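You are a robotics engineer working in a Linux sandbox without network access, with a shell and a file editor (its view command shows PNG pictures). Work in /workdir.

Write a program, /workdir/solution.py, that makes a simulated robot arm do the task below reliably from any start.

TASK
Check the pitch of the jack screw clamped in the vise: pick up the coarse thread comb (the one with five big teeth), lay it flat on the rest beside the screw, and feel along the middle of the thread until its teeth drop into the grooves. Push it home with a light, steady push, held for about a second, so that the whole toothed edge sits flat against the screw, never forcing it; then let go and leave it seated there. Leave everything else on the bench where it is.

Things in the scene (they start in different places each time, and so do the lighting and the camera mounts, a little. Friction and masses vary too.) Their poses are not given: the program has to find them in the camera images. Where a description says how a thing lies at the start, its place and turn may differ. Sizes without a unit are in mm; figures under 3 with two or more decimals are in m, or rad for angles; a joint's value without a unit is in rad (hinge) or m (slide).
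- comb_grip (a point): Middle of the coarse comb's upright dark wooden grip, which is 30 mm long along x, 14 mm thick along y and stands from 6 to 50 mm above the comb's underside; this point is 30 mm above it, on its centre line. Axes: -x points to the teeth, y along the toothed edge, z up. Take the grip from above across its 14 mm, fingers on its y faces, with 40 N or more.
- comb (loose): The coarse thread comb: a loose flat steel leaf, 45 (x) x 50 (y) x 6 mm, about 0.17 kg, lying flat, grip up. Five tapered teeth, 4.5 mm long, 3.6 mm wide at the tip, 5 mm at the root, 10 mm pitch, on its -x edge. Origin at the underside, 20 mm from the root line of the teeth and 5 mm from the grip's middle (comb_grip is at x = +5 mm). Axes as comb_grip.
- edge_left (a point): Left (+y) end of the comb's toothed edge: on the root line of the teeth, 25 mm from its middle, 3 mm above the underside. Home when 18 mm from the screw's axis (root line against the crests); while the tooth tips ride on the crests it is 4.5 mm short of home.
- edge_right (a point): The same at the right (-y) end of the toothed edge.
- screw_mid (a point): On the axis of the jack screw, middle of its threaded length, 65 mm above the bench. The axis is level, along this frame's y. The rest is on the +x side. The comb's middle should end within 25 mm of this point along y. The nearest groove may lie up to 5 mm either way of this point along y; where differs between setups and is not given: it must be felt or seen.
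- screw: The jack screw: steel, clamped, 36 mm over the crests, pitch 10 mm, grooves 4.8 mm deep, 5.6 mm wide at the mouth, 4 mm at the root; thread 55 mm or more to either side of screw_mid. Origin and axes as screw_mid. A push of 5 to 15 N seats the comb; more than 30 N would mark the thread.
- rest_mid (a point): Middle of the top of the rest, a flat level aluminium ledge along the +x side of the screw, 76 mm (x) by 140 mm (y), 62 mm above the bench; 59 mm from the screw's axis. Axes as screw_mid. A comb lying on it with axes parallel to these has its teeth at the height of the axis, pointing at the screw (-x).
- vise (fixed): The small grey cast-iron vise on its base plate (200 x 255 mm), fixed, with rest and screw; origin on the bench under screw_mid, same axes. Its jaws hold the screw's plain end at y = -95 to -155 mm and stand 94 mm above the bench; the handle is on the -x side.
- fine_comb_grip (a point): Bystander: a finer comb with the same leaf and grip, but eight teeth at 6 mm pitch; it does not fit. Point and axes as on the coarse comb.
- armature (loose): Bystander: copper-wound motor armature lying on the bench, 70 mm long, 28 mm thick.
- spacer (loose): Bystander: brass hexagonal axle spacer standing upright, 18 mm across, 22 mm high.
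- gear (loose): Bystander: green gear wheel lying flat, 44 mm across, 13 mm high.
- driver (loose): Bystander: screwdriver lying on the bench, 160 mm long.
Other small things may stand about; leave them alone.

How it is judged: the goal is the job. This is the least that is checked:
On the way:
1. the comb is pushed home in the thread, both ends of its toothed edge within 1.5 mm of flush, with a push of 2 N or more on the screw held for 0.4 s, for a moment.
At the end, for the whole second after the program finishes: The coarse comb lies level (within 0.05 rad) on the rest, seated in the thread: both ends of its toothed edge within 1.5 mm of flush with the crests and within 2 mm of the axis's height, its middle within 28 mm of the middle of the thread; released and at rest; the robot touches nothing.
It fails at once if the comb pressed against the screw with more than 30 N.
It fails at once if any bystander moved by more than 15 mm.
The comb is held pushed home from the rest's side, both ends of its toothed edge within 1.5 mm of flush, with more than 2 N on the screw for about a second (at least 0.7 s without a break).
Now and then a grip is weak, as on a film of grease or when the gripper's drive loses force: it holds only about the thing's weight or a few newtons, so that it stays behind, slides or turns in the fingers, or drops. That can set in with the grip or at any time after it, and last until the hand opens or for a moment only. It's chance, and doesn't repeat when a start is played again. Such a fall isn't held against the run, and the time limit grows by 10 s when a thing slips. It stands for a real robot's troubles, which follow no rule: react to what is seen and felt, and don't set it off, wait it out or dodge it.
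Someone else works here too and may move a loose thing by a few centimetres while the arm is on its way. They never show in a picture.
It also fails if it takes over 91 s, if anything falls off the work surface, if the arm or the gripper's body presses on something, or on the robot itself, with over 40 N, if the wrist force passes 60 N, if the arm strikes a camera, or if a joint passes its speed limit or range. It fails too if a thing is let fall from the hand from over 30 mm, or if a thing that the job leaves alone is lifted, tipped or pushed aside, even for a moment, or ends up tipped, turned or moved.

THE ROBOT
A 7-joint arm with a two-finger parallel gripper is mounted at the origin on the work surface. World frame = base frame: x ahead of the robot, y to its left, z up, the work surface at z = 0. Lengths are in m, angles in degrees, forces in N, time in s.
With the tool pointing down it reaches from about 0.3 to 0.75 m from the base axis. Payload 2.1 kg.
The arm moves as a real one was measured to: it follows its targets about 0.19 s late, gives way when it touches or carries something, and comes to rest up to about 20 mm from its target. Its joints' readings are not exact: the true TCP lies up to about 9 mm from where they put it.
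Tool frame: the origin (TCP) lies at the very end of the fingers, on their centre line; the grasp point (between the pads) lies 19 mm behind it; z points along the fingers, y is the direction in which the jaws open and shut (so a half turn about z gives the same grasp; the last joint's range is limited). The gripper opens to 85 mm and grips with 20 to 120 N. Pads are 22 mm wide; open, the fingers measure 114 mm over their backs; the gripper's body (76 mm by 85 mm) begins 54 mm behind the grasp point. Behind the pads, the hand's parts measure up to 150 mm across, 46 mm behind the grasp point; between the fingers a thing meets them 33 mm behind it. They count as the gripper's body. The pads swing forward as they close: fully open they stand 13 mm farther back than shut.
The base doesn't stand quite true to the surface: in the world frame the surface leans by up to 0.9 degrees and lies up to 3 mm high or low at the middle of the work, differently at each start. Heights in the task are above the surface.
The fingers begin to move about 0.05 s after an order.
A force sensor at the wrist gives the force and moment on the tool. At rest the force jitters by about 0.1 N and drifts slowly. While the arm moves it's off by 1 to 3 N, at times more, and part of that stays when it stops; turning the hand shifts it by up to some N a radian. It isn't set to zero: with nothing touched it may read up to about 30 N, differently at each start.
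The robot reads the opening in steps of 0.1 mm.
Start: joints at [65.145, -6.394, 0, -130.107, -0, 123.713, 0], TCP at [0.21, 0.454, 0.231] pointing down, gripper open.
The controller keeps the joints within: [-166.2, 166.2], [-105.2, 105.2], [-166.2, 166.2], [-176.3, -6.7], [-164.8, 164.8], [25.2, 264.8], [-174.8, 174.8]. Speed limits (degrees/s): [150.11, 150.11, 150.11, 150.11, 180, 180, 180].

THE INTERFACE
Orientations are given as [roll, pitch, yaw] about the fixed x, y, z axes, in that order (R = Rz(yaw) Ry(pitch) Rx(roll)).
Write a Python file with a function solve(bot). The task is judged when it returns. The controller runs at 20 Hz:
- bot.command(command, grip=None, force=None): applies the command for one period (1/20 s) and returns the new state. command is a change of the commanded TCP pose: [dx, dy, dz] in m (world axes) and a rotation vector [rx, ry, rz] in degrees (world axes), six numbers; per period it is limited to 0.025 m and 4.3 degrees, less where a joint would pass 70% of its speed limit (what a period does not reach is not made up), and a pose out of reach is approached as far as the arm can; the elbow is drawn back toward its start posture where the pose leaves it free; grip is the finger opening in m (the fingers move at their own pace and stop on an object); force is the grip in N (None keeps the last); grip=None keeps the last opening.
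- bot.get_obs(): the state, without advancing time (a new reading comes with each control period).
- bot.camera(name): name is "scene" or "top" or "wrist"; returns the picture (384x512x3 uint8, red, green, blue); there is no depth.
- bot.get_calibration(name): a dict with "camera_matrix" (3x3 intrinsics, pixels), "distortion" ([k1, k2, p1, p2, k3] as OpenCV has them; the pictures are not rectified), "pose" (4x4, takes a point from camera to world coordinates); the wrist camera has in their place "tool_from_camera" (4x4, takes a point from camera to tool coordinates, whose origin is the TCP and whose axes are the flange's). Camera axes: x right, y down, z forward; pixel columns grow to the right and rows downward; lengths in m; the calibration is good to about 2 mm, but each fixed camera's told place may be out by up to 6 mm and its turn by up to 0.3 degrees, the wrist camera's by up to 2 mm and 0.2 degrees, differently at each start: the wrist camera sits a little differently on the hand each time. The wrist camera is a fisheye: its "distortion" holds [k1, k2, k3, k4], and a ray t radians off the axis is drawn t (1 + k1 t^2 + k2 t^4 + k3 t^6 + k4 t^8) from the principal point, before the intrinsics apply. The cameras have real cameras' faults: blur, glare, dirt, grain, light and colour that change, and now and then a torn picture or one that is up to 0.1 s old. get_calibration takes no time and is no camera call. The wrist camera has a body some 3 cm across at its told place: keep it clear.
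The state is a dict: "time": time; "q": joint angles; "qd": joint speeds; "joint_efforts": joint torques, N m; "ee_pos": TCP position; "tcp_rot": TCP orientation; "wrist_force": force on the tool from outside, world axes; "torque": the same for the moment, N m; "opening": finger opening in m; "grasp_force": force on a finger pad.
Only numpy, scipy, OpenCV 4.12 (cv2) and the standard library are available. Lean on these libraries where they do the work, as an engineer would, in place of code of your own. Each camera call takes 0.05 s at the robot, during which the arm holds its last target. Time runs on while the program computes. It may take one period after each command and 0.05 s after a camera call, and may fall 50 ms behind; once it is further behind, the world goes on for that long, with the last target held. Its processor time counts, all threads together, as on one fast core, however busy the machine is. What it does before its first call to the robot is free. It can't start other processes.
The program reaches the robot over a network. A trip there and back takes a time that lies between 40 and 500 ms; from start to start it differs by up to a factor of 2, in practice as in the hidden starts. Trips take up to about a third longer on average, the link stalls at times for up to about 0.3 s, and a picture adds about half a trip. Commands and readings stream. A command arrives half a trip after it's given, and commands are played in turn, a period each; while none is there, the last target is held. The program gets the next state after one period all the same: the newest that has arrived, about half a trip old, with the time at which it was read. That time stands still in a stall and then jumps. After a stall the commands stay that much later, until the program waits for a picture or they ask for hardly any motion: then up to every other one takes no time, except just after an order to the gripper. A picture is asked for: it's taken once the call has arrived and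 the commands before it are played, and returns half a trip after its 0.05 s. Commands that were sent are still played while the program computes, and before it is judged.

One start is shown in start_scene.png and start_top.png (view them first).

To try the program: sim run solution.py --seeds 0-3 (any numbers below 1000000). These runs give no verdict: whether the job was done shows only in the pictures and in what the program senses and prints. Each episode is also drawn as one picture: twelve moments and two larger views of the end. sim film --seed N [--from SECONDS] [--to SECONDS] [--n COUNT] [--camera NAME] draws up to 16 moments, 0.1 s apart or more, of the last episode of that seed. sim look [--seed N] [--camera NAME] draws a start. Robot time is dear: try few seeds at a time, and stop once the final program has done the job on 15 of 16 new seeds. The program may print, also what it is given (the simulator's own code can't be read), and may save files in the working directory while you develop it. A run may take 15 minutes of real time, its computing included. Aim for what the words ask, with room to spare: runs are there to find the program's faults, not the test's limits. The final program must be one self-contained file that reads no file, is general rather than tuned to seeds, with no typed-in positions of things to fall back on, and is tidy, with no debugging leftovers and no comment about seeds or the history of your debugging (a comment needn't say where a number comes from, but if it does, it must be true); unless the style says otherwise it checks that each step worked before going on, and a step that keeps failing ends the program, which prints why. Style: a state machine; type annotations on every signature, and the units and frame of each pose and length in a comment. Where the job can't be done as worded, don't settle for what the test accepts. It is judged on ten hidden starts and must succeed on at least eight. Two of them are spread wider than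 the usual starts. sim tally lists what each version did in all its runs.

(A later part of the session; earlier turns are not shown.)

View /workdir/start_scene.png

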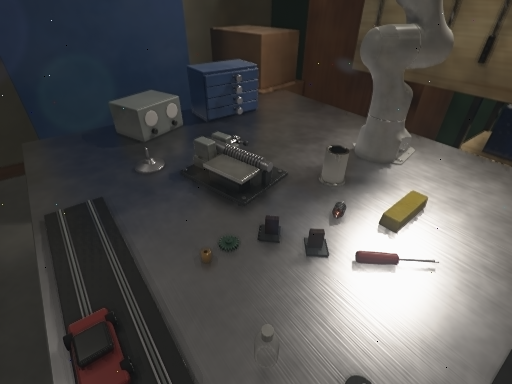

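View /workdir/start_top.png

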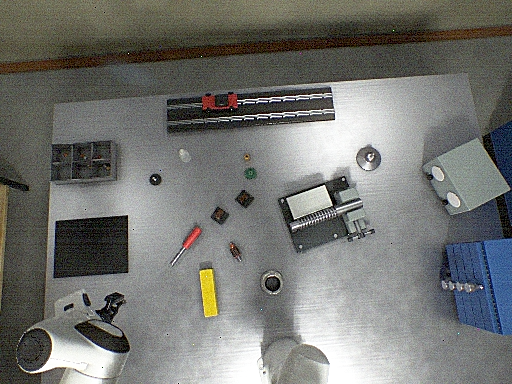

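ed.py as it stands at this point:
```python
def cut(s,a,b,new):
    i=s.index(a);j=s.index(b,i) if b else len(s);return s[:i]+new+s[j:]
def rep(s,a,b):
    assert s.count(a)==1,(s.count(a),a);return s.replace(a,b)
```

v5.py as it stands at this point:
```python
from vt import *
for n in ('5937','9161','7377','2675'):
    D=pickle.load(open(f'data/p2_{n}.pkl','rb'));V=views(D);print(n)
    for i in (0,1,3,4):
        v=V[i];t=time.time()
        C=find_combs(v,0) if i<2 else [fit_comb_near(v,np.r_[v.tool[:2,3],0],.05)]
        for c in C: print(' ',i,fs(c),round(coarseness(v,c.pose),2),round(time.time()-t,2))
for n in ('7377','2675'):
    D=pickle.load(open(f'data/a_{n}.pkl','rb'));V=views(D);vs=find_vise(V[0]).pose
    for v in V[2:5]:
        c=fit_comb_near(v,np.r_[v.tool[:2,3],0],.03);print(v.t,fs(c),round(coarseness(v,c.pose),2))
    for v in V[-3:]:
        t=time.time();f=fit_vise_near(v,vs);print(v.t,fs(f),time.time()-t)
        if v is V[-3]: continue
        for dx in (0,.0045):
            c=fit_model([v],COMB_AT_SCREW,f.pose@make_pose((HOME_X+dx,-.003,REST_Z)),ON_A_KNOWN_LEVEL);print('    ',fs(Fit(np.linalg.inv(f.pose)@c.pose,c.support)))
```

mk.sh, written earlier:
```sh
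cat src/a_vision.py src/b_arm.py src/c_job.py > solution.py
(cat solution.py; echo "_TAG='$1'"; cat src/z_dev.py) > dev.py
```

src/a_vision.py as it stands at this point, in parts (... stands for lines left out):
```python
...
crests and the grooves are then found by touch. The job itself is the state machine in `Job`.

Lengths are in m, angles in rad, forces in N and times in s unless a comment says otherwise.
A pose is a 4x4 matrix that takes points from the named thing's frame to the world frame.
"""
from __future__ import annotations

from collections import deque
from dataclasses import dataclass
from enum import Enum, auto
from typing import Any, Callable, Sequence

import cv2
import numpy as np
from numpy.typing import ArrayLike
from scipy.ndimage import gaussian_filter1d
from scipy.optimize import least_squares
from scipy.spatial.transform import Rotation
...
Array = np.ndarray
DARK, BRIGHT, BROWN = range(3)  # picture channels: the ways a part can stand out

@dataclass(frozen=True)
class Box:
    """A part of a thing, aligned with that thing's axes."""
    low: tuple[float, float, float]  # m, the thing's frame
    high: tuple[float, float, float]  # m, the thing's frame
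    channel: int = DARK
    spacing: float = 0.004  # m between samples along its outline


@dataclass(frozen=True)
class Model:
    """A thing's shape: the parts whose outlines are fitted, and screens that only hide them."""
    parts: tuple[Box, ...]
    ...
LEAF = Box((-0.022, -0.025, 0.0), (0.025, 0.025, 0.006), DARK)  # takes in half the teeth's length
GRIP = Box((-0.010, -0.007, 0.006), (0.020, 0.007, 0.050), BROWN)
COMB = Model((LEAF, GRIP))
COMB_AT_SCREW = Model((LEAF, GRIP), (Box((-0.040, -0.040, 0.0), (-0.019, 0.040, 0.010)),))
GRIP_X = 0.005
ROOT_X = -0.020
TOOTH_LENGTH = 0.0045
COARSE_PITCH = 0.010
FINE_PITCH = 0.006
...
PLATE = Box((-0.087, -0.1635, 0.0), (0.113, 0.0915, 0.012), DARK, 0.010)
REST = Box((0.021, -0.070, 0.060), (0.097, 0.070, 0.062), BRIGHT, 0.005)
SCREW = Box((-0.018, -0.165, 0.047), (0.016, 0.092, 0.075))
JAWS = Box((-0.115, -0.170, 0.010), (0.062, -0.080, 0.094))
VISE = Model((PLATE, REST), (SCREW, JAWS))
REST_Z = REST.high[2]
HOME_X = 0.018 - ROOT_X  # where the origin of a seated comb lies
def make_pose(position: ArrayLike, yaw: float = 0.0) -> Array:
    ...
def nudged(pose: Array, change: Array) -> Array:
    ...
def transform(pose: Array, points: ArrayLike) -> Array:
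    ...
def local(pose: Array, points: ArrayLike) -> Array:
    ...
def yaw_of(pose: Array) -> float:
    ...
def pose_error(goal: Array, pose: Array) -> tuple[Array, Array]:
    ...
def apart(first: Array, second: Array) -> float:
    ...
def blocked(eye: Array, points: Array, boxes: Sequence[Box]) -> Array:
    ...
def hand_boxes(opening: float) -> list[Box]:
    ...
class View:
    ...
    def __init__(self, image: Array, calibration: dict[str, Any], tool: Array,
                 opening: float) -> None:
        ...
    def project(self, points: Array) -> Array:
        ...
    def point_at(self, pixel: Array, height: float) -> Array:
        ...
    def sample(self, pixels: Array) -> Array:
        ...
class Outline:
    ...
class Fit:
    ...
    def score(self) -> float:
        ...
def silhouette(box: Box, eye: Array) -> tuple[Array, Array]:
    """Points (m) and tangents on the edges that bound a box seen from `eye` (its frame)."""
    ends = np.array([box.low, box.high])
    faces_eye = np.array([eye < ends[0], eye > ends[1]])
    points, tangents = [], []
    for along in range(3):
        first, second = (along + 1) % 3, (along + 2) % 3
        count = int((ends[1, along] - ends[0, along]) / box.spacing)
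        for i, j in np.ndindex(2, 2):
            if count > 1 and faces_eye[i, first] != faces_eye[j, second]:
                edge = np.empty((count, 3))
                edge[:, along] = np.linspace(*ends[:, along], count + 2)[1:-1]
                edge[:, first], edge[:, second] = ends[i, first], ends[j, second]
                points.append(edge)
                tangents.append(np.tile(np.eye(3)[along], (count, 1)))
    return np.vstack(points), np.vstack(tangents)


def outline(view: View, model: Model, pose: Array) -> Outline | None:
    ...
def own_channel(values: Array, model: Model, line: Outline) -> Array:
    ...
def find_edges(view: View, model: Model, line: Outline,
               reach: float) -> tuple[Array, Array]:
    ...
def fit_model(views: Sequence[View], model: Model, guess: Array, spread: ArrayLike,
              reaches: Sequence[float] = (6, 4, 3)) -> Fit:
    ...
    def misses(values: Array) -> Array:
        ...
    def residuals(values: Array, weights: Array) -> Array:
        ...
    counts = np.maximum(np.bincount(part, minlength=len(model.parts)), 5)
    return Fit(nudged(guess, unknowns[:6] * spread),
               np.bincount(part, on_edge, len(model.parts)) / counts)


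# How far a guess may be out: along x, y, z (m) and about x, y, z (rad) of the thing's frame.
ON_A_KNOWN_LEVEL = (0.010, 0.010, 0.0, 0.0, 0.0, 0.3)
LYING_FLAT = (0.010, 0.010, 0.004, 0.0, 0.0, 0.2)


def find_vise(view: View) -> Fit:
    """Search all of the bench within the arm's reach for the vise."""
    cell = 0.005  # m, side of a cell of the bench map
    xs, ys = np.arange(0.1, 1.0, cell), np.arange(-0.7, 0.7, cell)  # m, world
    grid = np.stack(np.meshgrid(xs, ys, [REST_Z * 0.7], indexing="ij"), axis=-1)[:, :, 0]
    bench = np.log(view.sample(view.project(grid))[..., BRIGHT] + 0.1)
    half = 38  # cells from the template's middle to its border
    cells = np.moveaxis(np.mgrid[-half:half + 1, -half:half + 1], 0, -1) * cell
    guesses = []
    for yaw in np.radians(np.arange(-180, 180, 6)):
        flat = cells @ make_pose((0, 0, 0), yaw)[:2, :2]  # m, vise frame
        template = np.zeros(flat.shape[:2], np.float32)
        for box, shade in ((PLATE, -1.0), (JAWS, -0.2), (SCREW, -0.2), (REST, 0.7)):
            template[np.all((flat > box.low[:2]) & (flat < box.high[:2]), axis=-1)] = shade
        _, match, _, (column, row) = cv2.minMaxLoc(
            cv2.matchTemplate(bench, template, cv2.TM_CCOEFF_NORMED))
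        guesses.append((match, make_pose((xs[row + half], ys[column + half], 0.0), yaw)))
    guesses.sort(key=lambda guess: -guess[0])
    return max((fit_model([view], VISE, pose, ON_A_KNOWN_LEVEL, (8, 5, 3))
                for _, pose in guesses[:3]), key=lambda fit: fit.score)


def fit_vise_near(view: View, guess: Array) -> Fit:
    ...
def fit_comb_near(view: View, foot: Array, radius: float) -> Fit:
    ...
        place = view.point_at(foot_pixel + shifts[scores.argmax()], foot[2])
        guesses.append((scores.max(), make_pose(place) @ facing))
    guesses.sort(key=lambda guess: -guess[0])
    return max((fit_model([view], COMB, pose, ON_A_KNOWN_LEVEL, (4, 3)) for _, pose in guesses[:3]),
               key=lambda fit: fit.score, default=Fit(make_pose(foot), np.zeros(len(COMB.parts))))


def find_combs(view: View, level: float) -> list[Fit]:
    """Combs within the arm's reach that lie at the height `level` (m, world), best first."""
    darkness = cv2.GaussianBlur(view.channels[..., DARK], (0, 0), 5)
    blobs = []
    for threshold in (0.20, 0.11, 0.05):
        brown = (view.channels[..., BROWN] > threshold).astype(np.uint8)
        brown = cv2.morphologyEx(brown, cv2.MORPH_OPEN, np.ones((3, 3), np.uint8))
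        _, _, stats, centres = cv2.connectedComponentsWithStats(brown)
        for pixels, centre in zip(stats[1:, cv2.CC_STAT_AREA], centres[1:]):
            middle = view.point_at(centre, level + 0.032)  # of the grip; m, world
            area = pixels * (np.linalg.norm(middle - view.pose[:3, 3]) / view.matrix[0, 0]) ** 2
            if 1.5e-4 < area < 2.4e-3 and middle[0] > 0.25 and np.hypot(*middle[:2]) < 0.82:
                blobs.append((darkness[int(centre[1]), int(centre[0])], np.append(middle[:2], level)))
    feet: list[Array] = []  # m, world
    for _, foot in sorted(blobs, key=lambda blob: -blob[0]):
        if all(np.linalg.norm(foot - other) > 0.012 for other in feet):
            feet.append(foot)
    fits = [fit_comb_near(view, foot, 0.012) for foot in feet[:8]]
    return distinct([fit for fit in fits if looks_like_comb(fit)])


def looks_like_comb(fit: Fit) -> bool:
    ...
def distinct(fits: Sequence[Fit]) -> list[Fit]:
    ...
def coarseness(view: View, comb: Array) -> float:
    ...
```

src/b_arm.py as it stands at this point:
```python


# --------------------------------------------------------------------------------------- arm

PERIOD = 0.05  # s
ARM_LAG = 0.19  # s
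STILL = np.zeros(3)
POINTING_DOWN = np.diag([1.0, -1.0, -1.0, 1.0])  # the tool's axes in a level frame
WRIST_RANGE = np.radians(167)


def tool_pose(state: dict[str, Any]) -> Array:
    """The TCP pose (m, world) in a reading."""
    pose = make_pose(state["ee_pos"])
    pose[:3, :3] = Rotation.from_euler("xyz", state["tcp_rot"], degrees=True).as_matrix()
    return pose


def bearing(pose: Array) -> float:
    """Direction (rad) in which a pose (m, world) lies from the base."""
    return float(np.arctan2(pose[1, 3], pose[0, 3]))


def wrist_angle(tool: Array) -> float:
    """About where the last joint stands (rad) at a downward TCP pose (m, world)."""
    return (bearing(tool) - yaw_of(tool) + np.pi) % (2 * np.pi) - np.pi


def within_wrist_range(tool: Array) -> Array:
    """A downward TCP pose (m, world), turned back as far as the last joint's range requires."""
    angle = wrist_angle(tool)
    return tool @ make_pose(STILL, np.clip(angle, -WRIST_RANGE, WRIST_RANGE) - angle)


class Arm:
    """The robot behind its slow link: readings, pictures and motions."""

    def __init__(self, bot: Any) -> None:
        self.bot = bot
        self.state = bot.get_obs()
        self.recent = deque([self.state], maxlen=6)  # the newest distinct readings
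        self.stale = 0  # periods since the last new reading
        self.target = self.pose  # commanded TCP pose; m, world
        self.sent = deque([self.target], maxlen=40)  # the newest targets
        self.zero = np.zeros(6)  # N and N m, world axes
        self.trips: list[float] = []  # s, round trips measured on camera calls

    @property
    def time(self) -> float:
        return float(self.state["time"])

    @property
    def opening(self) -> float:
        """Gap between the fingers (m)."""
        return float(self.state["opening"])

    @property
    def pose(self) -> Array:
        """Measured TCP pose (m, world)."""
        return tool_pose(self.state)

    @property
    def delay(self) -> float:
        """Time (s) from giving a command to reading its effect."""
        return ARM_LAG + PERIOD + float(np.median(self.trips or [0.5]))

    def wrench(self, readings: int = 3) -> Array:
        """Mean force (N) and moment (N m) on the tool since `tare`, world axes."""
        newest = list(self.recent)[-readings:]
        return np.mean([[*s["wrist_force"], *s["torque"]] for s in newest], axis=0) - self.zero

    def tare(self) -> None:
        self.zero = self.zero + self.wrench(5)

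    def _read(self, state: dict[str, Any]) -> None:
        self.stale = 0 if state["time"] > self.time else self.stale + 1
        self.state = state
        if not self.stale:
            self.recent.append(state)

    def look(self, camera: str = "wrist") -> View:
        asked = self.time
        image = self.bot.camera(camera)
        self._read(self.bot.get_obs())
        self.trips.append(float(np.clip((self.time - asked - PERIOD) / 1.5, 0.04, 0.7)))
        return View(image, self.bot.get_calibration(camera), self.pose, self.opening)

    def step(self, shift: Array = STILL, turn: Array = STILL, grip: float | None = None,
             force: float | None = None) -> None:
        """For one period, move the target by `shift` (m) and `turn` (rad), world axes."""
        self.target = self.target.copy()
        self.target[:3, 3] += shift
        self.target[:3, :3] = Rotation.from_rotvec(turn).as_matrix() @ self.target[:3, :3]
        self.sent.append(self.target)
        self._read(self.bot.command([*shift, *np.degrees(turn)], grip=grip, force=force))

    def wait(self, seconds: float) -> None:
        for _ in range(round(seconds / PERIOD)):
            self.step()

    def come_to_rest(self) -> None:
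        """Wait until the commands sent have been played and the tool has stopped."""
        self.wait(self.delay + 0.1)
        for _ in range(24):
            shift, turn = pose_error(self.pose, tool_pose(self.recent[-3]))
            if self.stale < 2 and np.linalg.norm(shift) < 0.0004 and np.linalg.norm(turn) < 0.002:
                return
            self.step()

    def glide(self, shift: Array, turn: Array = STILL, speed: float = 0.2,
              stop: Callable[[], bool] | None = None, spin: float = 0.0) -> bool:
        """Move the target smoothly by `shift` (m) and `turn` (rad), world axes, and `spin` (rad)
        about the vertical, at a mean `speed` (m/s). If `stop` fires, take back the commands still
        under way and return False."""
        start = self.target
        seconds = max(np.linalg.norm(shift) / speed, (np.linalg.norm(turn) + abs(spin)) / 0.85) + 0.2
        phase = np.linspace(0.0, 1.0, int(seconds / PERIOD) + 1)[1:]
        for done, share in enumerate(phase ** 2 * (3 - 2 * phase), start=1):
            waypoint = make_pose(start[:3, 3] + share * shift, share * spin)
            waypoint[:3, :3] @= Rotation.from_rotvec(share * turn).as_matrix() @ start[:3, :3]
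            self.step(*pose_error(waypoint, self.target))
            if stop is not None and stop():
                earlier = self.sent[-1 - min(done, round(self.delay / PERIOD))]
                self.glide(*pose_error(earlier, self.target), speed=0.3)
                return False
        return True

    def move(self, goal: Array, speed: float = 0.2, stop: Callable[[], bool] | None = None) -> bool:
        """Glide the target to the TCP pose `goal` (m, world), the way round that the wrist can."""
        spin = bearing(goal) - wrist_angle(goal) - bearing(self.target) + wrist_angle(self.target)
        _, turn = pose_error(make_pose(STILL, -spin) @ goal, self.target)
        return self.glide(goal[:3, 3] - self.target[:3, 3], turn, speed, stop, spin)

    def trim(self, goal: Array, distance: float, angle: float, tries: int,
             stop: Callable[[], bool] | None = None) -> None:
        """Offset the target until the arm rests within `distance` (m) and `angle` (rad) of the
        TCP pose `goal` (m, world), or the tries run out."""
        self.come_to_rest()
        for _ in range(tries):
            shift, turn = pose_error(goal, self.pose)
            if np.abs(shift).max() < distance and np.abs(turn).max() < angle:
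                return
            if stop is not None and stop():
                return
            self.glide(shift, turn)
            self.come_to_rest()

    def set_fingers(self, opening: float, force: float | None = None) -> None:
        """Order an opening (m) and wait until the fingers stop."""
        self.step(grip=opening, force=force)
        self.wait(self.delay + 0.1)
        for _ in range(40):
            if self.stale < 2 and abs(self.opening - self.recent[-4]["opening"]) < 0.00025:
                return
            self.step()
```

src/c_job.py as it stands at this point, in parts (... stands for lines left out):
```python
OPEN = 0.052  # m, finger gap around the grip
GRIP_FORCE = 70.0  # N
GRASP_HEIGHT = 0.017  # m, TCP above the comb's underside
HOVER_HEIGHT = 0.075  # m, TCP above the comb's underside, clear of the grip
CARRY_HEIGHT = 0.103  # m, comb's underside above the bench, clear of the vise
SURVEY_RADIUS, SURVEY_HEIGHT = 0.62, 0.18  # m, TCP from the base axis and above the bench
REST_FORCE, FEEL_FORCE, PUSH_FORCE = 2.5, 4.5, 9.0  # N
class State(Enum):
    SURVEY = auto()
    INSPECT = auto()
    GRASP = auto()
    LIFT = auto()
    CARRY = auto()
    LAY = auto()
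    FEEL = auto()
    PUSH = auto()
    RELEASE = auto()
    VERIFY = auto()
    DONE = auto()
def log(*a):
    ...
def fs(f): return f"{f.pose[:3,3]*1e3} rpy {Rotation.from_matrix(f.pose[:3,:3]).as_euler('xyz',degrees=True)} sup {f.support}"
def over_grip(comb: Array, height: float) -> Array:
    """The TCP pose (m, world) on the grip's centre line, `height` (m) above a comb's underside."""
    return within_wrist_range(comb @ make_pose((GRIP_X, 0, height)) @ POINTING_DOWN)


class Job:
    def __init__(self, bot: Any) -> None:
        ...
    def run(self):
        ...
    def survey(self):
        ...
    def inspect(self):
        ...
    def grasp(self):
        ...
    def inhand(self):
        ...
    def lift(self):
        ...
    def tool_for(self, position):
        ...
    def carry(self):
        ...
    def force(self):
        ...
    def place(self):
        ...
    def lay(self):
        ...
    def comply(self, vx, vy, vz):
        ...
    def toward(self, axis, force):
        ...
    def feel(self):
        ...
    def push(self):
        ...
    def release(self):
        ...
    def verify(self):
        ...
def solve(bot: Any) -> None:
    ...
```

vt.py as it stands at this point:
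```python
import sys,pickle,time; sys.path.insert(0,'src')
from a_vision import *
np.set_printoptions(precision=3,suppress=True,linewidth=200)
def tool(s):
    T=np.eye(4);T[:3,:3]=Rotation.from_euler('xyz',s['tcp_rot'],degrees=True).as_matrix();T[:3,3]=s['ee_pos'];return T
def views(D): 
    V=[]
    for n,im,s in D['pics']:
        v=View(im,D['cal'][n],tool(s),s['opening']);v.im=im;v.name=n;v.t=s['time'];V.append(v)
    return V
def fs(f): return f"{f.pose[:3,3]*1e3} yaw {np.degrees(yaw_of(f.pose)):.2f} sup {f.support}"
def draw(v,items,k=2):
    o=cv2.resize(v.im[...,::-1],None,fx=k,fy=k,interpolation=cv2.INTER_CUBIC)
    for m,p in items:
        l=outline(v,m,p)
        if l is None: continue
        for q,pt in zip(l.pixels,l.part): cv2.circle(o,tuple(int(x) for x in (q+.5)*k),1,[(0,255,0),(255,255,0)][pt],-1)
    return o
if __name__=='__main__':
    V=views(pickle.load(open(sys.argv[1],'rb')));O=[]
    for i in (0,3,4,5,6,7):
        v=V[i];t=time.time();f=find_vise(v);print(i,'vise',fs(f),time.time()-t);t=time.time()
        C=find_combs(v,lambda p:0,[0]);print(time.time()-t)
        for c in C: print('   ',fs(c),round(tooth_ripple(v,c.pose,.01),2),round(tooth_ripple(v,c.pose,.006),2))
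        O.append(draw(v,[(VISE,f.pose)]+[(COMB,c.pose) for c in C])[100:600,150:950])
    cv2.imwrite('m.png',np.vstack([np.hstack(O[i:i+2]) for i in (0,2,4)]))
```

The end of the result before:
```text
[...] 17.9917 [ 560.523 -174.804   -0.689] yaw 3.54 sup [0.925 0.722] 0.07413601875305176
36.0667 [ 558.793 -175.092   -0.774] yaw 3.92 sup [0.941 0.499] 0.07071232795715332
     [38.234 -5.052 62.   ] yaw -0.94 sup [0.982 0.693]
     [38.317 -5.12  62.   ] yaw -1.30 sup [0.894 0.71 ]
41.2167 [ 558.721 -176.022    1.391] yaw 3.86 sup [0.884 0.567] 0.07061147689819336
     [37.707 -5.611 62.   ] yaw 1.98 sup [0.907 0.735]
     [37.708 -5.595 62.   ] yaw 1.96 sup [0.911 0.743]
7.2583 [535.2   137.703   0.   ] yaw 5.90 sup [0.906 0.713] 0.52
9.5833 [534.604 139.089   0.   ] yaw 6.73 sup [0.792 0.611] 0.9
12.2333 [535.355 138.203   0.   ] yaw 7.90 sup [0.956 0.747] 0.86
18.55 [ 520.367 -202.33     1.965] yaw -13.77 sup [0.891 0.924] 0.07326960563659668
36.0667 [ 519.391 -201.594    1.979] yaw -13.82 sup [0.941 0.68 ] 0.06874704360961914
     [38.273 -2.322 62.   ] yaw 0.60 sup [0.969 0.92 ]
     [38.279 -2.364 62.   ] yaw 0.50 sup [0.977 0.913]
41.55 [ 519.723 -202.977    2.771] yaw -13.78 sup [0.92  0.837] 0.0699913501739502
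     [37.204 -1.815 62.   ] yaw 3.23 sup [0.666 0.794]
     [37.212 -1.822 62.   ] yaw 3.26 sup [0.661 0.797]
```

```bash
cd /workdir; python3 - <<'E'
from ed import *
s=open('src/a_vision.py').read()
s=rep(s,"    darkness = cv2.GaussianBlur(view.channels[..., DARK], (0, 0), 5)\n",'''    size = round(0.045 * view.matrix[0, 0] / (view.pose[2, 3] - level))  # of a leaf, pixels
    darkness = cv2.morphologyEx(cv2.blur(view.channels[..., DARK], (size, size)), cv2.MORPH_TOPHAT,
                                np.ones((2 * size + 1, 2 * size + 1), np.uint8))
''')
s=rep(s,'''middle[0] > 0.25 and np.hypot(*middle[:2]) < 0.82:
                blobs.append((darkness[int(centre[1]), int(centre[0])], np.append(middle[:2], level)))''','''middle[0] > 0.25 and 0.3 < np.hypot(*middle[:2]) < 0.82:
                column, row = centre.astype(int)
                blobs.append((darkness[row, column], np.append(middle[:2], level)))''')
s=rep(s,"        count = int((ends[1, along] - ends[0, along]) / box.spacing)\n","        length = (ends[1, along] - ends[0, along]) * np.sqrt(1 - sight[along] ** 2)  # as it appears\n        count = int(length / box.spacing)\n")
s=rep(s,"    points, tangents = [], []\n","    sight = (ends.mean(axis=0) - eye) / np.linalg.norm(ends.mean(axis=0) - eye)\n    points, tangents = [np.empty((0, 3))], [np.empty((0, 3))]\n")
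s=rep(s,"spacing: float = 0.004","spacing: float = 0.003")
open('src/a_vision.py','w').write(s)

s=open('src/b_arm.py').read()
s=cut(s,"    def trim","    def set_fingers",'''    def trim(self, goal: Array, distance: float, angle: float, tries: int) -> None:
        """From rest, offset the target until the arm lies within `distance` (m) and `angle` (rad)
        of the TCP pose `goal` (m, world), meets something, or the tries run out."""
        for _ in range(tries):
            shift, turn = pose_error(goal, self.pose)
            if np.abs(shift).max() < distance and np.abs(turn).max() < angle or self.bumped():
                return
            self.glide(shift, turn)
            self.come_to_rest()

    def rise_to(self, height: float, speed: float = 0.1) -> None:
        """Raise the target straight up to `height` (m, world), if it is below that."""
        if height > self.target[2, 3]:
            self.glide(UP * (height - self.target[2, 3]), speed=speed)

    def relax(self) -> None:
        """Take most of the spring load out of the arm, so that it doesn't jump once it is free."""
        shift, turn = pose_error(self.pose, self.target)
        self.glide(0.8 * shift, 0.8 * turn, speed=0.05)
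        self.wait(0.3)

''')
s=rep(s,"    def _read(",'''    def bumped(self) -> bool:
        return bool(np.linalg.norm(self.wrench()[:3]) > BUMP_FORCE)

    def _read(''')
s=rep(s,"STILL = np.zeros(3)\n","BUMP_FORCE = 10.0  # N, well above the sensor's error in motion\nSTILL = np.zeros(3)\nUP = np.array([0.0, 0.0, 1.0])\n")
open('src/b_arm.py','w').write(s)
E
cat > src/c_job.py <<'E'


# --------------------------------------------------------------------------------------- job

OPEN = 0.052  # m, finger gap around the grip
GRIP_FORCE = 70.0  # N
GRASP_HEIGHT = 0.017  # m, TCP above the comb's underside
HOVER_HEIGHT = 0.075  # m, TCP above the comb's underside, clear of the grip
CARRY_HEIGHT = 0.105  # m, comb's underside above the bench, clear of the vise
SURVEY_HEIGHT = 0.19  # m, TCP above the bench
MID_REACH = 0.58  # m from the base axis
LAY_X = HOME_X + 0.012  # m, vise frame: where the comb is laid down, clear of the crests
SWEEP_START, SWEEP_END = -0.005, 0.017  # m, vise frame: the stretch of y that is felt along
REST_FORCE = 2.5  # N, keeps the comb flat on the rest
FEEL_FORCE = 4.5  # N, keeps the teeth on the crests
CAUGHT_FORCE = 4.5  # N along the screw: more than friction, so the teeth are in the grooves
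PUSH_FORCE = 9.0  # N
PUSH_TIME = 0.8  # s, and then for as long as the checking picture takes
FLUSH = 0.0015  # m, how far short of home the pushed comb may appear
LAST_START = 75.0  # s, after which a new attempt could not be finished
MAX_SETBACKS = 4  # in any one state


class State(Enum):
    FIND_VISE = auto()
    SURVEY = auto()
    INSPECT = auto()
    GRASP = auto()
    LIFT = auto()
    CARRY = auto()
    LAY = auto()
    FEEL = auto()
    PUSH = auto()
    RELEASE = auto()
    VERIFY = auto()
    BACK_OFF = auto()
    SET_DOWN = auto()
    FIND_DROPPED = auto()
    DONE = auto()


class Setback(Exception):
    """A step did not work; the job goes on from `resume`."""

    def __init__(self, reason: str, resume: State) -> None:
        super().__init__(reason)
        self.resume = resume


@dataclass(eq=False)
class Comb:
    """What is known of one comb."""
    pose: Array  # m, world
    readings: list[float] = field(default_factory=list)  # coarseness in each close look
    visits: int = 0

    @property
    def coarseness(self) -> float:
        return float(np.mean(self.readings or [0.0]))


def over_grip(comb: Array, height: float) -> Array:
    """The TCP pose (m, world) on the grip's centre line, `height` (m) above a comb's underside."""
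    return within_wrist_range(comb @ make_pose((GRIP_X, 0, height)) @ POINTING_DOWN)


class Job:
    """The state machine: each state is the method of that name and returns the next state."""

    def __init__(self, bot: Any) -> None:
        self.arm = Arm(bot)
        self.setbacks: Counter[State] = Counter()
        self.vise = np.eye(4)  # m, world
        self.sightings: list[Fit] = []  # of combs, by the top camera
        self.combs: list[Comb] = []
        self.comb = Comb(np.eye(4))  # the one being worked on
        self.identified = False  # whether that one is known to be the coarse comb
        self.held = np.eye(4)  # the comb in the hand; m, tool frame
        self.rest_z = REST_Z  # m, vise frame: the comb's underside when it met the rest
        self.touch_x = HOME_X  # m, vise frame: the comb's origin when it met the screw
        self.pushed_home = False

    def run(self) -> None:
        state = State.FIND_VISE
        while state is not State.DONE:
            if state is State.GRASP and self.arm.time > LAST_START:
                print("Stopped: too little time is left for another attempt.")
                return
            try:
                state = getattr(self, state.name.lower())()
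            except Setback as setback:
                print(f"{self.arm.time:.1f} s, {state.name}: {setback}.")
                self.setbacks[state] += 1
                if self.setbacks[state] > MAX_SETBACKS:
                    print(f"Stopped: {state.name} keeps failing.")
                    return
                state = setback.resume
        print(f"Done at {self.arm.time:.1f} s: the coarse comb is seated in the thread.")

    # ---- finding things

    def find_vise(self) -> State:
        view = self.arm.look("top")
        fit = search_for_vise(view)
        if fit.score < 0.6:
            raise Setback("the vise is not to be seen", State.FIND_VISE)
        self.vise = fit.pose
        self.sightings = [seen for seen in search_for_combs(view, 0.0)[:2] if seen.score > 0.8]
        self.arm.step(grip=OPEN)
        return State.SURVEY

    def survey(self) -> State:
        """Look over the bench from the wrist and list the combs, the likeliest first."""
        if self.sightings:
            spot = np.mean([seen.pose[:2, 3] for seen in self.sightings], axis=0)  # m, world
            direction, radius = np.arctan2(spot[1], spot[0]), np.hypot(*spot)
        else:
            direction, radius = (bearing(self.arm.pose) + bearing(self.vise)) / 2, MID_REACH
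        direction += (0.0, -0.25, 0.25, -0.6, -1.0)[self.setbacks[State.SURVEY]]
        radius = np.clip(radius + 0.06, MID_REACH, 0.68)
        view = self.look_down_at(radius * np.array([np.cos(direction), np.sin(direction)]))
        fits = search_for_combs(view, 0.0)[:3]
        fits.sort(key=lambda fit: -min(fit.score, 0.82) - 0.3 * coarseness(view, fit.pose))
        if len(fits) < 2:
            fits += [seen for seen in self.sightings
                     if all(apart(seen.pose, fit.pose) > 0.06 for fit in fits)]
        if not fits:
            raise Setback("no comb is to be seen", State.SURVEY)
        self.combs = [Comb(fit.pose) for fit in fits]
        self.comb, self.identified = self.combs[0], False
        return State.INSPECT

    def inspect(self) -> State:
        """Hover over the comb, find it afresh and look at its teeth."""
        arm, comb = self.arm, self.comb
        retry = self.setbacks[State.INSPECT] % 3  # another viewpoint gets round glare
        aside = ((0.0, 0.0, 0.0), (0.03, 0.04, 0.04), (0.03, -0.03, 0.06))[retry]  # m, comb frame
        self.travel(over_grip(comb.pose @ make_pose(aside), HOVER_HEIGHT))
        view = arm.look()
        fit = fit_comb_near(view, transform(comb.pose, (GRIP_X, 0, 0)), 0.055)
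        fit = fit_model([view], self.comb_model(fit.pose), fit.pose, LYING_FLAT, (3, 3))
        if not looks_like_comb(fit) or self.is_another_comb(fit.pose):
            lost = State.FIND_DROPPED if self.identified else State.SURVEY
            raise Setback("the comb is not to be seen here", lost if retry else State.INSPECT)
        comb.pose = fit.pose
        if self.identified:
            return State.GRASP
        comb.visits += 1
        comb.readings.append(coarseness(view, comb.pose))
        if comb.coarseness < 0.15 and self.turn_to_next_comb(view):
            return State.INSPECT
        if comb.coarseness < -0.15:
            self.setbacks[State.SURVEY] = min(self.setbacks[State.SURVEY] + 1, MAX_SETBACKS)
            raise Setback("only the fine comb was found", State.SURVEY)
        return State.GRASP

    def find_dropped(self) -> State:
        """Look for the coarse comb around where it was last known, on bench, plate and rest."""
        last = self.comb.pose
        view = self.look_down_at(last[:2, 3] + (0.04, 0.0))
        fits = [fit for level in (0.0, PLATE.high[2], REST_Z)
                for fit in search_for_combs(view, self.vise[2, 3] + level)
                if self.level_under(fit.pose) == level and apart(fit.pose, last) < 0.2
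                and not self.is_another_comb(fit.pose)]
        if not fits:
            raise Setback("the comb is not lying flat anywhere near", State.FIND_DROPPED)
        self.comb.pose = max(fits, key=lambda fit: fit.score - apart(fit.pose, last)).pose
        return State.INSPECT

    # ---- fetching the comb

    def grasp(self) -> State:
        """Lower the fingers around the grip, check the comb once more, and close."""
        arm, comb = self.arm, self.comb
        hover = over_grip(comb.pose, HOVER_HEIGHT)
        if apart(hover, arm.pose) > 0.010 or abs(pose_error(hover, arm.pose)[1][2]) > 0.2:
            arm.move(hover, 0.1)
            arm.come_to_rest()
        arm.tare()
        if not arm.move(over_grip(comb.pose, GRASP_HEIGHT), 0.045, arm.bumped):
            raise Setback("the fingers met something on the way down", State.INSPECT)
        arm.come_to_rest()
        view = arm.look()
        fit = fit_model([view], self.comb_model(comb.pose), comb.pose, LYING_FLAT, (8, 4, 3))
        if fit.score < 0.45 or apart(fit.pose, comb.pose) > 0.010:
            raise Setback("the comb is not between the fingers", State.INSPECT)
        comb.pose = fit.pose
        if self.comb_model(comb.pose) is COMB:
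            self.confirm_coarse(view)
        arm.trim(over_grip(comb.pose, GRASP_HEIGHT), 0.002, 0.012, tries=2)
        arm.set_fingers(0.0, GRIP_FORCE)
        held = np.linalg.inv(arm.pose) @ comb.pose
        self.held = make_pose(STILL, -yaw_of(held)) @ held  # the pads square and centre the grip
        self.held[1, 3] = 0.0
        self.pushed_home = False
        if not self.grip_is_firm():
            arm.set_fingers(OPEN)
            raise Setback("the fingers did not close firmly on the grip", State.INSPECT)
        return State.LIFT

    def lift(self) -> State:
        """Lift the comb a little and see that it comes along."""
        shift = 0.022 * UP
        if self.comb_model(self.comb.pose) is COMB_AT_SCREW:
            shift += 0.012 * self.vise[:3, 0]
        self.arm.glide(shift, speed=0.05)
        self.arm.come_to_rest()
        if not (self.grip_is_firm() and self.comb_sits_in_hand(self.arm.look())):
            raise Setback("the comb slipped as it was lifted", State.SET_DOWN)
        return State.CARRY

    def carry(self) -> State:
        """Bring the comb over the rest and find the vise from there."""
        arm = self.arm
        goal = self.tool_for((LAY_X + 0.010, 0.0, CARRY_HEIGHT))
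        if arm.glide(UP * (goal[2, 3] - arm.target[2, 3]), speed=0.1, stop=self.hand_is_empty):
            arm.move(goal, 0.17, self.hand_is_empty)
        if not self.hand_is_empty():
            arm.come_to_rest()
        if self.hand_is_empty():
            raise Setback("the comb fell from the fingers", State.SET_DOWN)
        view = arm.look()
        fit = fit_vise_near(view, self.vise)
        if fit.score < 0.5:
            raise Setback("the vise is not to be seen from the wrist", State.CARRY)
        self.vise = fit.pose
        if not (self.grip_is_firm() and self.comb_sits_in_hand(view)):
            arm.move(self.tool_for((LAY_X + 0.008, 0.0, CARRY_HEIGHT)), 0.05)
            raise Setback("the comb slipped on the way", State.SET_DOWN)
        return State.LAY

    # ---- seating it

    def lay(self) -> State:
        """Lower the comb, square to the screw, until it lies on the rest."""
        arm = self.arm
        goal = self.tool_for((LAY_X, SWEEP_START, REST_Z + 0.008))
        arm.tare()
        if not arm.move(goal, 0.04, arm.bumped):
            raise Setback("the comb met something above the rest", State.SET_DOWN)
        arm.come_to_rest()
        arm.trim(goal, 0.003, 0.008, tries=1)
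        if self.force()[2] < REST_FORCE:
            arm.tare()
        for _ in self.periods(6.0):
            self.comply(0.0, 0.0, -0.007)
            self.rest_z = self.place()[2]
            if self.force()[2] > 1.8:
                return State.FEEL
            if self.rest_z < REST_Z - 0.012:
                break
        raise Setback("the rest was not felt", State.SET_DOWN)

    def feel(self) -> State:
        """Bring the teeth up to the crests and slide along until they drop in or catch."""
        self.touch_screw()
        for direction, force in ((1, FEEL_FORCE), (-1, FEEL_FORCE + 1.5)):
            for _ in self.periods(9.0):
                self.slide(self.yielding(0, force), direction * 0.004)
                x, y, _ = self.place()
                if x < self.touch_x - 0.002 or -direction * self.force()[1] > CAUGHT_FORCE:
                    return State.PUSH
                if not SWEEP_START - 0.005 < y < SWEEP_END and y * direction > 0:
                    break
        raise Setback("the teeth found no grooves", State.BACK_OFF)

    def push(self) -> State:
        """Push home, giving way sideways, and see that the edge is flush while the push is held."""
        arm = self.arm
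        start = steady_since = arm.time
        for _ in self.periods(8.0):
            lopsided = self.lopsided_moment()
            self.slide(self.yielding(0, PUSH_FORCE), self.yielding(1, 0.0), 0.15 * lopsided)
            squaring = abs(lopsided) > 0.05 and arm.time < start + 4.0
            if squaring or abs(self.force()[0] - PUSH_FORCE) > 2.0:
                steady_since = arm.time
            if arm.time - steady_since >= PUSH_TIME:
                break
        else:
            raise Setback("the push did not become steady", State.SET_DOWN)
        gap, comb = self.measure_gap(arm.pose @ self.held, FLUSH)
        if apart(comb, arm.pose @ self.held) > 0.006:
            raise Setback("the comb slipped under the push", State.SET_DOWN)
        if gap > FLUSH:
            raise Setback(f"the comb stopped {gap * 1e3:.1f} mm short of home", State.BACK_OFF)
        self.pushed_home = True
        return State.RELEASE

    def release(self) -> State:
        self.let_go()
        self.arm.rise_to(self.comb.pose[2, 3] + HOVER_HEIGHT, speed=0.06)
        self.arm.come_to_rest()
        return State.VERIFY

    def verify(self) -> State:
        gap, self.comb.pose = self.measure_gap(self.comb.pose, FLUSH)
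        if gap > FLUSH:
            raise Setback("the comb did not stay seated", State.INSPECT)
        return State.DONE

    # ---- recovering

    def back_off(self) -> State:
        """Draw the comb away from the screw, to lay it down again."""
        self.arm.relax()
        self.arm.move(self.tool_for((LAY_X, self.place()[1], self.rest_z + 0.015)), 0.04)
        return State.CARRY

    def set_down(self) -> State:
        """Put a badly held comb down on what is under it and let go, to take it afresh."""
        arm = self.arm
        pose = arm.pose @ self.held
        level = self.level_under(pose)
        if not self.hand_is_empty() and self.place()[2] > level + 0.006:
            arm.come_to_rest()
            arm.tare()
            arm.glide(UP * (level - 0.004 - self.place()[2]), speed=0.018,
                      stop=lambda: self.force()[2] > 4.0 or self.hand_is_empty())
            arm.come_to_rest()
        fell = self.hand_is_empty() and self.place()[2] > level + 0.04
        self.let_go()
        return State.FIND_DROPPED if fell else State.INSPECT

    # ---- seeing

    def travel(self, goal: Array) -> None:
        """Take the empty hand to the TCP pose `goal` (m, world), over the things on the bench."""
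        arm = self.arm
        above = goal.copy()
        if apart(goal, arm.pose) > 0.06:
            above[2, 3] = max(goal[2, 3], CARRY_HEIGHT + 0.015)
        arm.rise_to(min(above[2, 3], arm.target[2, 3] + HOVER_HEIGHT))
        arm.move(above, 0.25)
        if above[2, 3] > goal[2, 3]:
            arm.move(goal, 0.12)
        arm.come_to_rest()

    def look_down_at(self, spot: Array) -> View:
        """A wide wrist view with the TCP high over `spot` (x, y in m, world)."""
        self.travel(make_pose((*spot, SURVEY_HEIGHT)) @ POINTING_DOWN)
        return self.arm.look()

    def is_another_comb(self, pose: Array) -> bool:
        """Whether `pose` (m, world) is where a comb other than the one worked on was seen."""
        return any(apart(pose, other.pose) < 0.02 for other in self.combs if other is not self.comb)

    def turn_to_next_comb(self, view: View) -> bool:
        """Go on with a comb not yet looked at, or else with a coarser one, if there is any."""
        if len(self.combs) < 2:
            self.combs += [Comb(fit.pose) for fit in search_for_combs(view, 0.0)
                           if fit.score > 0.7 and apart(fit.pose, self.comb.pose) > 0.04][:1]
        current = self.comb
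        self.comb = max(self.combs, key=lambda comb: (comb.visits == 0, comb.coarseness))
        return self.comb is not current

    def confirm_coarse(self, view: View) -> None:
        """Make sure from a close view that the comb between the fingers has the big teeth."""
        comb = self.comb
        comb.readings.append(coarseness(view, comb.pose))
        if abs(comb.readings[-1]) < 0.35:
            comb.readings.append(coarseness(self.arm.look(), comb.pose))
        rivals = [other.coarseness for other in self.combs if other is not comb and other.visits]
        needed = np.clip(max(rivals) + 0.2, 0.05, 0.3) if rivals else 0.3
        self.identified = comb.coarseness > needed and comb.readings[-1] > -0.2
        if not self.identified:
            resume = State.INSPECT if self.turn_to_next_comb(view) else State.SURVEY
            raise Setback("this comb's teeth don't look coarse", resume)

    def level_under(self, pose: Array) -> float:
        """Height (m, vise frame) of the rest, plate or bench under `pose` (m, world)."""
        spot = local(self.vise, pose[:3, 3])[:2]
        return next((box.high[2] for box in (REST, PLATE)
                     if np.all((spot > box.low[:2]) & (spot < box.high[:2]))), 0.0)

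    def comb_model(self, pose: Array) -> Model:
        """The model for a comb at `pose` (m, world): without the toothed edge if that is hidden."""
        at_screw = local(self.vise, pose[:3, 3])[0] < HOME_X + TOOTH_LENGTH + 0.004
        return COMB_AT_SCREW if at_screw and self.level_under(pose) == REST_Z else COMB

    def comb_sits_in_hand(self, view: View) -> bool:
        """Whether the comb still sits in the fingers as it was taken. Looks again if in doubt."""
        for second_look in (False, True):
            view = self.arm.look() if second_look else view
            expected = view.tool @ self.held
            fit = fit_model([view], COMB, expected, IN_THE_FINGERS, (8, 4, 3))
            x, _, z = local(expected, fit.pose[:3, 3])
            if fit.score > 0.45 and abs(x) < 0.005 and abs(z) < 0.008:
                return True
        return False

    def measure_gap(self, guess: Array, tolerance: float) -> tuple[float, Array]:
        """How far (m) the comb near `guess` lies short of home, and its pose (both m, world).

        Looks again if the gap seems over `tolerance` (m); infinite if no comb lies square there.
        """
        for _ in range(2):
            view = self.arm.look()
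            vise = fit_model([view], VISE, self.vise, LYING_FLAT, (5, 3, 3)).pose
            y = local(vise, guess[:3, 3])[1]
            fit = max((fit_model([view], COMB_AT_SCREW, vise @ make_pose((x, y, REST_Z)),
                                 ON_A_KNOWN_LEVEL) for x in (HOME_X, HOME_X + TOOTH_LENGTH)),
                      key=lambda fit: fit.score)
            seen = np.linalg.inv(vise) @ fit.pose
            gap = seen[0, 3] - HOME_X if fit.score > 0.45 and abs(yaw_of(seen)) < 0.1 else np.inf
            if gap <= tolerance:
                break
        return float(gap), fit.pose

    # ---- feeling

    def tool_for(self, place: ArrayLike) -> Array:
        """The TCP pose (m, world) that holds the comb square at `place` (m, vise frame)."""
        return self.vise @ make_pose(place) @ np.linalg.inv(self.held)

    def place(self) -> Array:
        """Where the held comb's origin is (m, vise frame)."""
        return local(self.vise, (self.arm.pose @ self.held)[:3, 3])

    def force(self) -> Array:
        """Force on the tool (N, vise axes)."""
        return self.arm.wrench()[:3] @ self.vise[:3, :3]

    def lopsided_moment(self) -> float:
        """Moment (N m, about z) on the toothed edge beyond what its middle half could bear."""
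        push, sideways, _ = self.force()
        moment = -self.arm.wrench()[3:] @ self.arm.pose[:3, 2] + (GRIP_X - ROOT_X) * sideways
        borne = 0.02 + abs(push) * LEAF.high[1] / 2
        return float(moment - np.clip(moment, -borne, borne))

    def hand_is_empty(self) -> bool:
        return self.arm.opening < 0.009

    def grip_is_firm(self) -> bool:
        squeeze = max(state["grasp_force"] for state in self.arm.recent)
        return 0.011 < self.arm.opening < 0.0155 and squeeze > GRIP_FORCE / 3

    def periods(self, seconds: float) -> Iterator[None]:
        """Control periods for up to `seconds`, as long as the grip holds."""
        for _ in range(round(seconds / PERIOD)):
            if not self.grip_is_firm():
                raise Setback("the grip gave way", State.SET_DOWN)
            yield

    def yielding(self, axis: int, force: float) -> float:
        """Speed (m/s) along a vise axis that brings the force on the tool there to `force` (N)."""
        return float(np.clip((self.force()[axis] - force) * 0.0006 / self.arm.delay, -0.008, 0.008))

    def comply(self, x: float, y: float, z: float, spin: float = 0.0) -> None:
        """Move for one period at these speeds (m/s, vise axes), keeping the comb level, and square
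        unless `spin` (rad/s) turns it. Holds still while the readings are stalled."""
        arm = self.arm
        if arm.stale > 1:
            arm.step()
            return
        turn = pose_error(self.tool_for(STILL), arm.pose)[1] * 0.45 / arm.delay
        turn[2] = spin or turn[2]
        arm.step(self.vise[:3, :3] @ (x, y, z) * PERIOD, turn * PERIOD)

    def slide(self, x: float, y: float, spin: float = 0.0) -> None:
        """Like `comply`, bearing lightly on the rest, and noticing if the hand goes on alone."""
        self.comply(x, y, self.yielding(2, REST_FORCE), spin)
        reached, _, height = self.place()
        if height < self.rest_z - 0.005 or reached < self.touch_x - TOOTH_LENGTH - 0.003:
            raise Setback("the comb is sliding in the fingers", State.SET_DOWN)

    def touch_screw(self) -> None:
        """Slide the comb over the rest until its teeth bear on the screw."""
        self.touch_x = HOME_X
        trail = deque([np.inf], maxlen=10)  # the comb's x in the last periods; m, vise frame
        for _ in self.periods(9.0):
            bearing_on = self.force()[0] > FEEL_FORCE - 1.2 and abs(trail[0] - trail[-1]) < 0.0008
            if bearing_on and self.arm.stale < 2:
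                self.touch_x = trail[-1]
                return
            self.slide(self.yielding(0, FEEL_FORCE + 2.5), 0.0)
            trail.append(self.place()[0])
        raise Setback("the screw was not felt", State.SET_DOWN)

    def let_go(self) -> None:
        """Ease off, note where the comb should be lying, and open the fingers."""
        arm = self.arm
        pose = arm.pose @ self.held
        height = self.vise[2, 3] + self.level_under(pose)
        self.comb.pose = make_pose((*pose[:2, 3], height), yaw_of(pose))
        arm.relax()
        arm.set_fingers(OPEN)
        if arm.opening < OPEN - 0.01:
            raise Setback("the fingers did not open", State.SET_DOWN)


def solve(bot: Any) -> None:
    Job(bot).run()
E
python3 - <<'E'
from ed import *
s=open('src/a_vision.py').read()
s=s.replace("def find_vise(","def search_for_vise(").replace("def find_combs(","def search_for_combs(")
s=s.replace("import deque","import Counter, deque").replace("import dataclass","import dataclass, field").replace("Callable, Sequence","Callable, Iterator, Sequence")
s=rep(s,"0.004, 0.0, 0.0, 0.2)\n","0.004, 0.0, 0.0, 0.2)\nIN_THE_FINGERS = (0.005, 0.002, 0.005, 0.0, 0.0, 0.0)\n")
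open('src/a_vision.py','w').write(s)
s=open('src/c_job.py').read()
s=s.replace("        self.pushed_home = False\n","").replace("        self.pushed_home = True\n","")
s=rep(s,"deque([np.inf], maxlen=10)  # the comb's x in the last periods; m, vise frame","deque([np.inf, self.place()[0]], maxlen=10)  # the comb's last x; m, vise frame")
open('src/c_job.py','w').write(s)
s=open('vt.py').read()
s=s.replace("def tool(s)","find_vise=search_for_vise;find_combs=search_for_combs\ndef tool(s)");open('vt.py','w').write(s)
E
cat >> src/z_dev.py <<'E'
def _fs(f): return f"{f.pose[:3,3]*1e3} y{np.degrees(yaw_of(f.pose)):.1f} s{f.support}"
_last=[None]
def _hook():
    global fit_model
    fm=fit_model
    def fit_model(*a,**k):
        _last[0]=fm(*a,**k); return _last[0]
    def wrap(name,extra):
        f=getattr(Job,name)
        def g(j,*a):
            r=None
            try: r=f(j,*a); return r
            finally: print(f"  {j.arm.time:5.1f} {name}",extra(j,r)); _R.D['marks'].append((j.arm.time,name,j.vise.copy(),j.held.copy(),j.comb.pose.copy(),j.arm.zero.copy()))
        setattr(Job,name,g)
    pf=lambda j,r:f"{j.place()*1e3} F{j.force()}"
    wrap('find_vise',lambda j,r:f"{j.vise[:2,3]*1e3} {np.degrees(yaw_of(j.vise)):.1f} n={len(j.sightings)}")
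    wrap('survey',lambda j,r:f"{[(c.pose[:2,3]*1e3).round().tolist() for c in j.combs]} delay {j.arm.delay:.2f}")
    for n in('inspect','grasp'): wrap(n,lambda j,r:f"{_fs(_last[0])} {[np.round(c.readings,2).tolist() for c in j.combs]}")
    wrap('comb_sits_in_hand',lambda j,r:f"{local(j.arm.pose@j.held,_last[0].pose[:3,3])*1e3} s{_last[0].support} {j.arm.opening*1e3:.1f} {j.arm.state['grasp_force']:.0f}")
    wrap('carry',lambda j,r:f"{j.vise[:3,3]*1e3} {np.degrees(yaw_of(j.vise)):.1f}")
    for n in('lay','touch_screw','feel','set_down','back_off','find_dropped'): wrap(n,pf)
    wrap('push',lambda j,r:pf(j,r)+f" in {(j.touch_x-j.place()[0])*1e3:.1f} M {j.lopsided_moment():.2f} rot {np.degrees(pose_error(j.tool_for(STILL),j.arm.pose)[1])}")
    wrap('measure_gap',lambda j,r:f"gap {r[0]*1e3:.1f} y {local(j.vise,r[1][:3,3])[1]*1e3:.1f} yaw {np.degrees(yaw_of(np.linalg.inv(j.vise)@r[1])):.1f} s{_last[0].support}")
_hook()
E
OPENBLAS_NUM_THREADS=1 python3 v5.py | grep -v '^  [134] '; sh mk.sh b; sim run dev.py --seeds 0-2
```

```text
5937
  0 [657.839 139.57    0.   ] yaw 112.42 sup [0.974 0.95 ] 0.32 0.36
  0 [473.959 191.415   0.   ] yaw -13.20 sup [0.967 0.939] 0.05 0.36
9161
  0 [680.75  166.631   0.   ] yaw -14.60 sup [0.976 0.913] 0.3 0.35
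  0 [509.148 178.686   0.   ] yaw 8.16 sup [0.955 0.869] -0.07 0.35
  0 [453.744 285.735   0.   ] yaw 149.38 sup [0.648 0.828] 0.11 0.35
  0 [407.081  86.581   0.   ] yaw -1.30 sup [0.613 0.654] 0.03 0.35
7377
  0 [614.79  197.242   0.   ] yaw 12.88 sup [0.962 0.725] 0.14 0.35
  0 [515.182 272.53    0.   ] yaw -2.41 sup [0.98  0.684] 0.31 0.36
  0 [245.315 552.278   0.   ] yaw -165.56 sup [0.937 0.27 ] 0.02 0.36
2675
  0 [617.398 223.389   0.   ] yaw -2.21 sup [0.961 0.915] 0.04 0.34
  0 [530.803 144.034   0.   ] yaw 5.33 sup [0.966 0.904] 0.05 0.34
5.775 [505.705 289.405   0.   ] yaw 1.94 sup [0.831 0.766] 0.37
7.9417 [505.149 291.108   0.   ] yaw -0.32 sup [0.809 0.607] 0.76
11.0583 [506.027 290.203   0.   ] yaw 2.89 sup [0.772 0.74 ] 0.52
17.9917 [ 560.578 -174.766   -0.608] yaw 3.49 sup [0.921 0.715] 0.07271027565002441
36.0667 [ 558.739 -175.095   -0.753] yaw 3.88 sup [0.943 0.485] 0.06887030601501465
     [38.471 -5.07  62.   ] yaw -1.72 sup [0.987 0.688]
     [38.463 -5.096 62.   ] yaw -1.26 sup [0.965 0.686]
41.2167 [ 558.699 -176.028    1.429] yaw 3.86 sup [0.883 0.576] 0.07120633125305176
     [37.995 -6.007 62.   ] yaw 0.27 sup [0.932 0.716]
     [38.075 -5.972 62.   ] yaw 0.40 sup [0.935 0.709]
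7.2583 [535.316 137.482   0.   ] yaw 5.62 sup [0.925 0.813] 0.51
9.5833 [534.847 138.827   0.   ] yaw 6.18 sup [0.729 0.718] 0.9
12.2333 [535.464 138.255   0.   ] yaw 5.84 sup [0.917 0.758] 0.87
18.55 [ 520.361 -202.303    1.921] yaw -13.78 sup [0.887 0.907] 0.0760958194732666
36.0667 [ 519.361 -201.575    1.978] yaw -13.86 sup [0.933 0.674] 0.0673837661743164
     [38.142 -2.298 62.   ] yaw 0.43 sup [0.979 0.912]
     [38.174 -2.281 62.   ] yaw 0.64 sup [0.976 0.92 ]
41.55 [ 519.638 -202.904    2.487] yaw -13.76 sup [0.918 0.847] 0.07449507713317871
     [37.701 -2.449 62.   ] yaw 0.51 sup [0.865 0.676]
     [37.706 -2.424 62.   ] yaw 0.45 sup [0.865 0.677]
seed 0: ran (36.23 s, 1.17 s of it while the program computed)
  peaks (forces smoothed over 0.04 s; joint_speed as a share of its limit): {'wrist_N': 7.59, 'joint_speed': 0.38}
  printed:
        0.8 find_vise [506.22 -41.21] -17.1 n=2
        4.3 survey [[459.0, 218.0], [662.0, 184.0]] delay 0.40
        7.3 inspect [456.92 224.74   2.59] y-49.8 s[0.92 0.91] [[0.91], []]
       11.3 grasp [456.42 226.12   4.8 ] y-48.9 s[0.76 0.87] [[0.91, 0.89], []]
       12.9 comb_sits_in_hand [-1.   -1.51  5.6 ] s[0.82 0.84] 13.1 68
       17.0 comb_sits_in_hand [ 1.07  0.42 -1.74] s[0.76 0.92] 13.1 68
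       17.0 carry [503.38 -51.07   2.83] -16.0
       21.6 lay [49.98 -3.71 61.84] F[-0.47  0.38  1.87]
       25.4 touch_screw [39.93 -3.82 61.85] F[3.38 0.13 1.49]
       27.2 feel [37.37 -1.01 61.71] F[ 0.81 -0.65  4.65]
       30.9 measure_gap gap 0.4 y -3.0 yaw -2.6 s[0.6  0.78]
       30.9 push [35.31 -1.31 61.67] F[ 7.62 -0.06  1.57] in 4.6 M 0.00 rot [0.13 0.43 0.02]
       34.8 measure_gap gap -0.7 y -2.8 yaw 1.1 s[0.9  0.85]
    Done at 34.8 s: the coarse comb is seated in the thread.
    saved data/b_8742.pkl
seed 1: ran (38.15 s, 1.31 s of it while the program computed)
  peaks (forces smoothed over 0.04 s; joint_speed as a share of its limit): {'wrist_N': 9.47, 'joint_speed': 0.38}
  printed:
        0.8 find_vise [ 583.13 -138.33] 15.3 n=2
        4.3 survey [[670.0, 119.0], [486.0, 169.0]] delay 0.37
        8.7 inspect [670.74 120.72   4.52] y112.4 s[0.89 0.81] [[0.49], []]
       12.4 grasp [669.98 122.96   2.64] y111.7 s[0.88 0.74] [[0.49, 0.41], []]
       13.8 comb_sits_in_hand [ 0.6  -2.48 -1.73] s[0.64 0.36] 12.9 68
       18.3 comb_sits_in_hand [ 2.77 -1.59 -3.76] s[0.72 0.63] 12.9 68
       18.3 carry [ 590.45 -161.02    1.8 ] 16.0
       22.8 lay [51.25 -5.7  63.61] F[-0.01  0.42  1.84]
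       26.9 touch_screw [ 35.65 -11.15  63.61] F[ 3.52 -0.52  1.93]
       30.1 feel [ 35.75 -10.68  63.53] F[ 4.65 -4.5   1.17]
       33.2 measure_gap gap 1.0 y -13.1 yaw 0.7 s[0.57 0.51]
       33.2 push [ 35.13 -10.97  63.4 ] F[ 9.12 -1.31  2.47] in 0.5 M -0.02 rot [ 0.05  0.54 -0.08]
       36.7 measure_gap gap 0.6 y -14.5 yaw 1.1 s[0.79 0.63]
    Done at 36.7 s: the coarse comb is seated in the thread.
    saved data/b_5937.pkl
seed 2: ran (34.99 s, 1.12 s of it while the program computed)
  peaks (forces smoothed over 0.04 s; joint_speed as a share of its limit): {'wrist_N': 7.78, 'joint_speed': 0.24}; upsets: ['comb was moved 19 mm at 3.2 s']
  printed:
        0.8 find_vise [ 431.  -228.4] -14.1 n=2
        4.3 survey [[696.0, 146.0], [509.0, 166.0]] delay 0.38
        6.6 inspect [693.08 146.88   0.64] y-13.8 s[0.88 0.76] [[0.74], []]
       11.4 grasp [690.42 146.96   6.15] y-13.4 s[0.74 0.49] [[0.74, 0.71], []]
       13.2 comb_sits_in_hand [ 0.16 -0.81 -3.13] s[0.81 0.68] 13.0 68
       17.7 comb_sits_in_hand [ 1.49 -0.22 -4.21] s[0.76 0.8 ] 13.0 68
       17.7 carry [ 424.03 -237.55   -0.86] -13.7
       21.9 lay [50.16 -4.87 63.76] F[-0.22 -0.    1.83]
       25.3 touch_screw [40.06 -4.4  63.73] F[ 3.4  -0.05  0.97]
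       26.8 feel [37.55 -2.64 63.55] F[ 0.84 -0.36  4.6 ]
       29.9 measure_gap gap 1.1 y -2.9 yaw -0.5 s[0.97 0.77]
       29.9 push [35.41 -2.37 63.54] F[ 7.84 -0.01  1.56] in 4.7 M 0.00 rot [ 0.2   0.4  -0.08]
       33.6 measure_gap gap 0.1 y -4.0 yaw -0.0 s[0.97 0.71]
    Done at 33.6 s: the coarse comb is seated in the thread.
    saved data/b_9161.pkl
seed 0 drawn, picture: /workdir/pics/film_10_0.png
seed 1 drawn, picture: /workdir/pics/film_10_1.png
seed 2 drawn, picture: /workdir/pics/film_10_2.png
3 run
```

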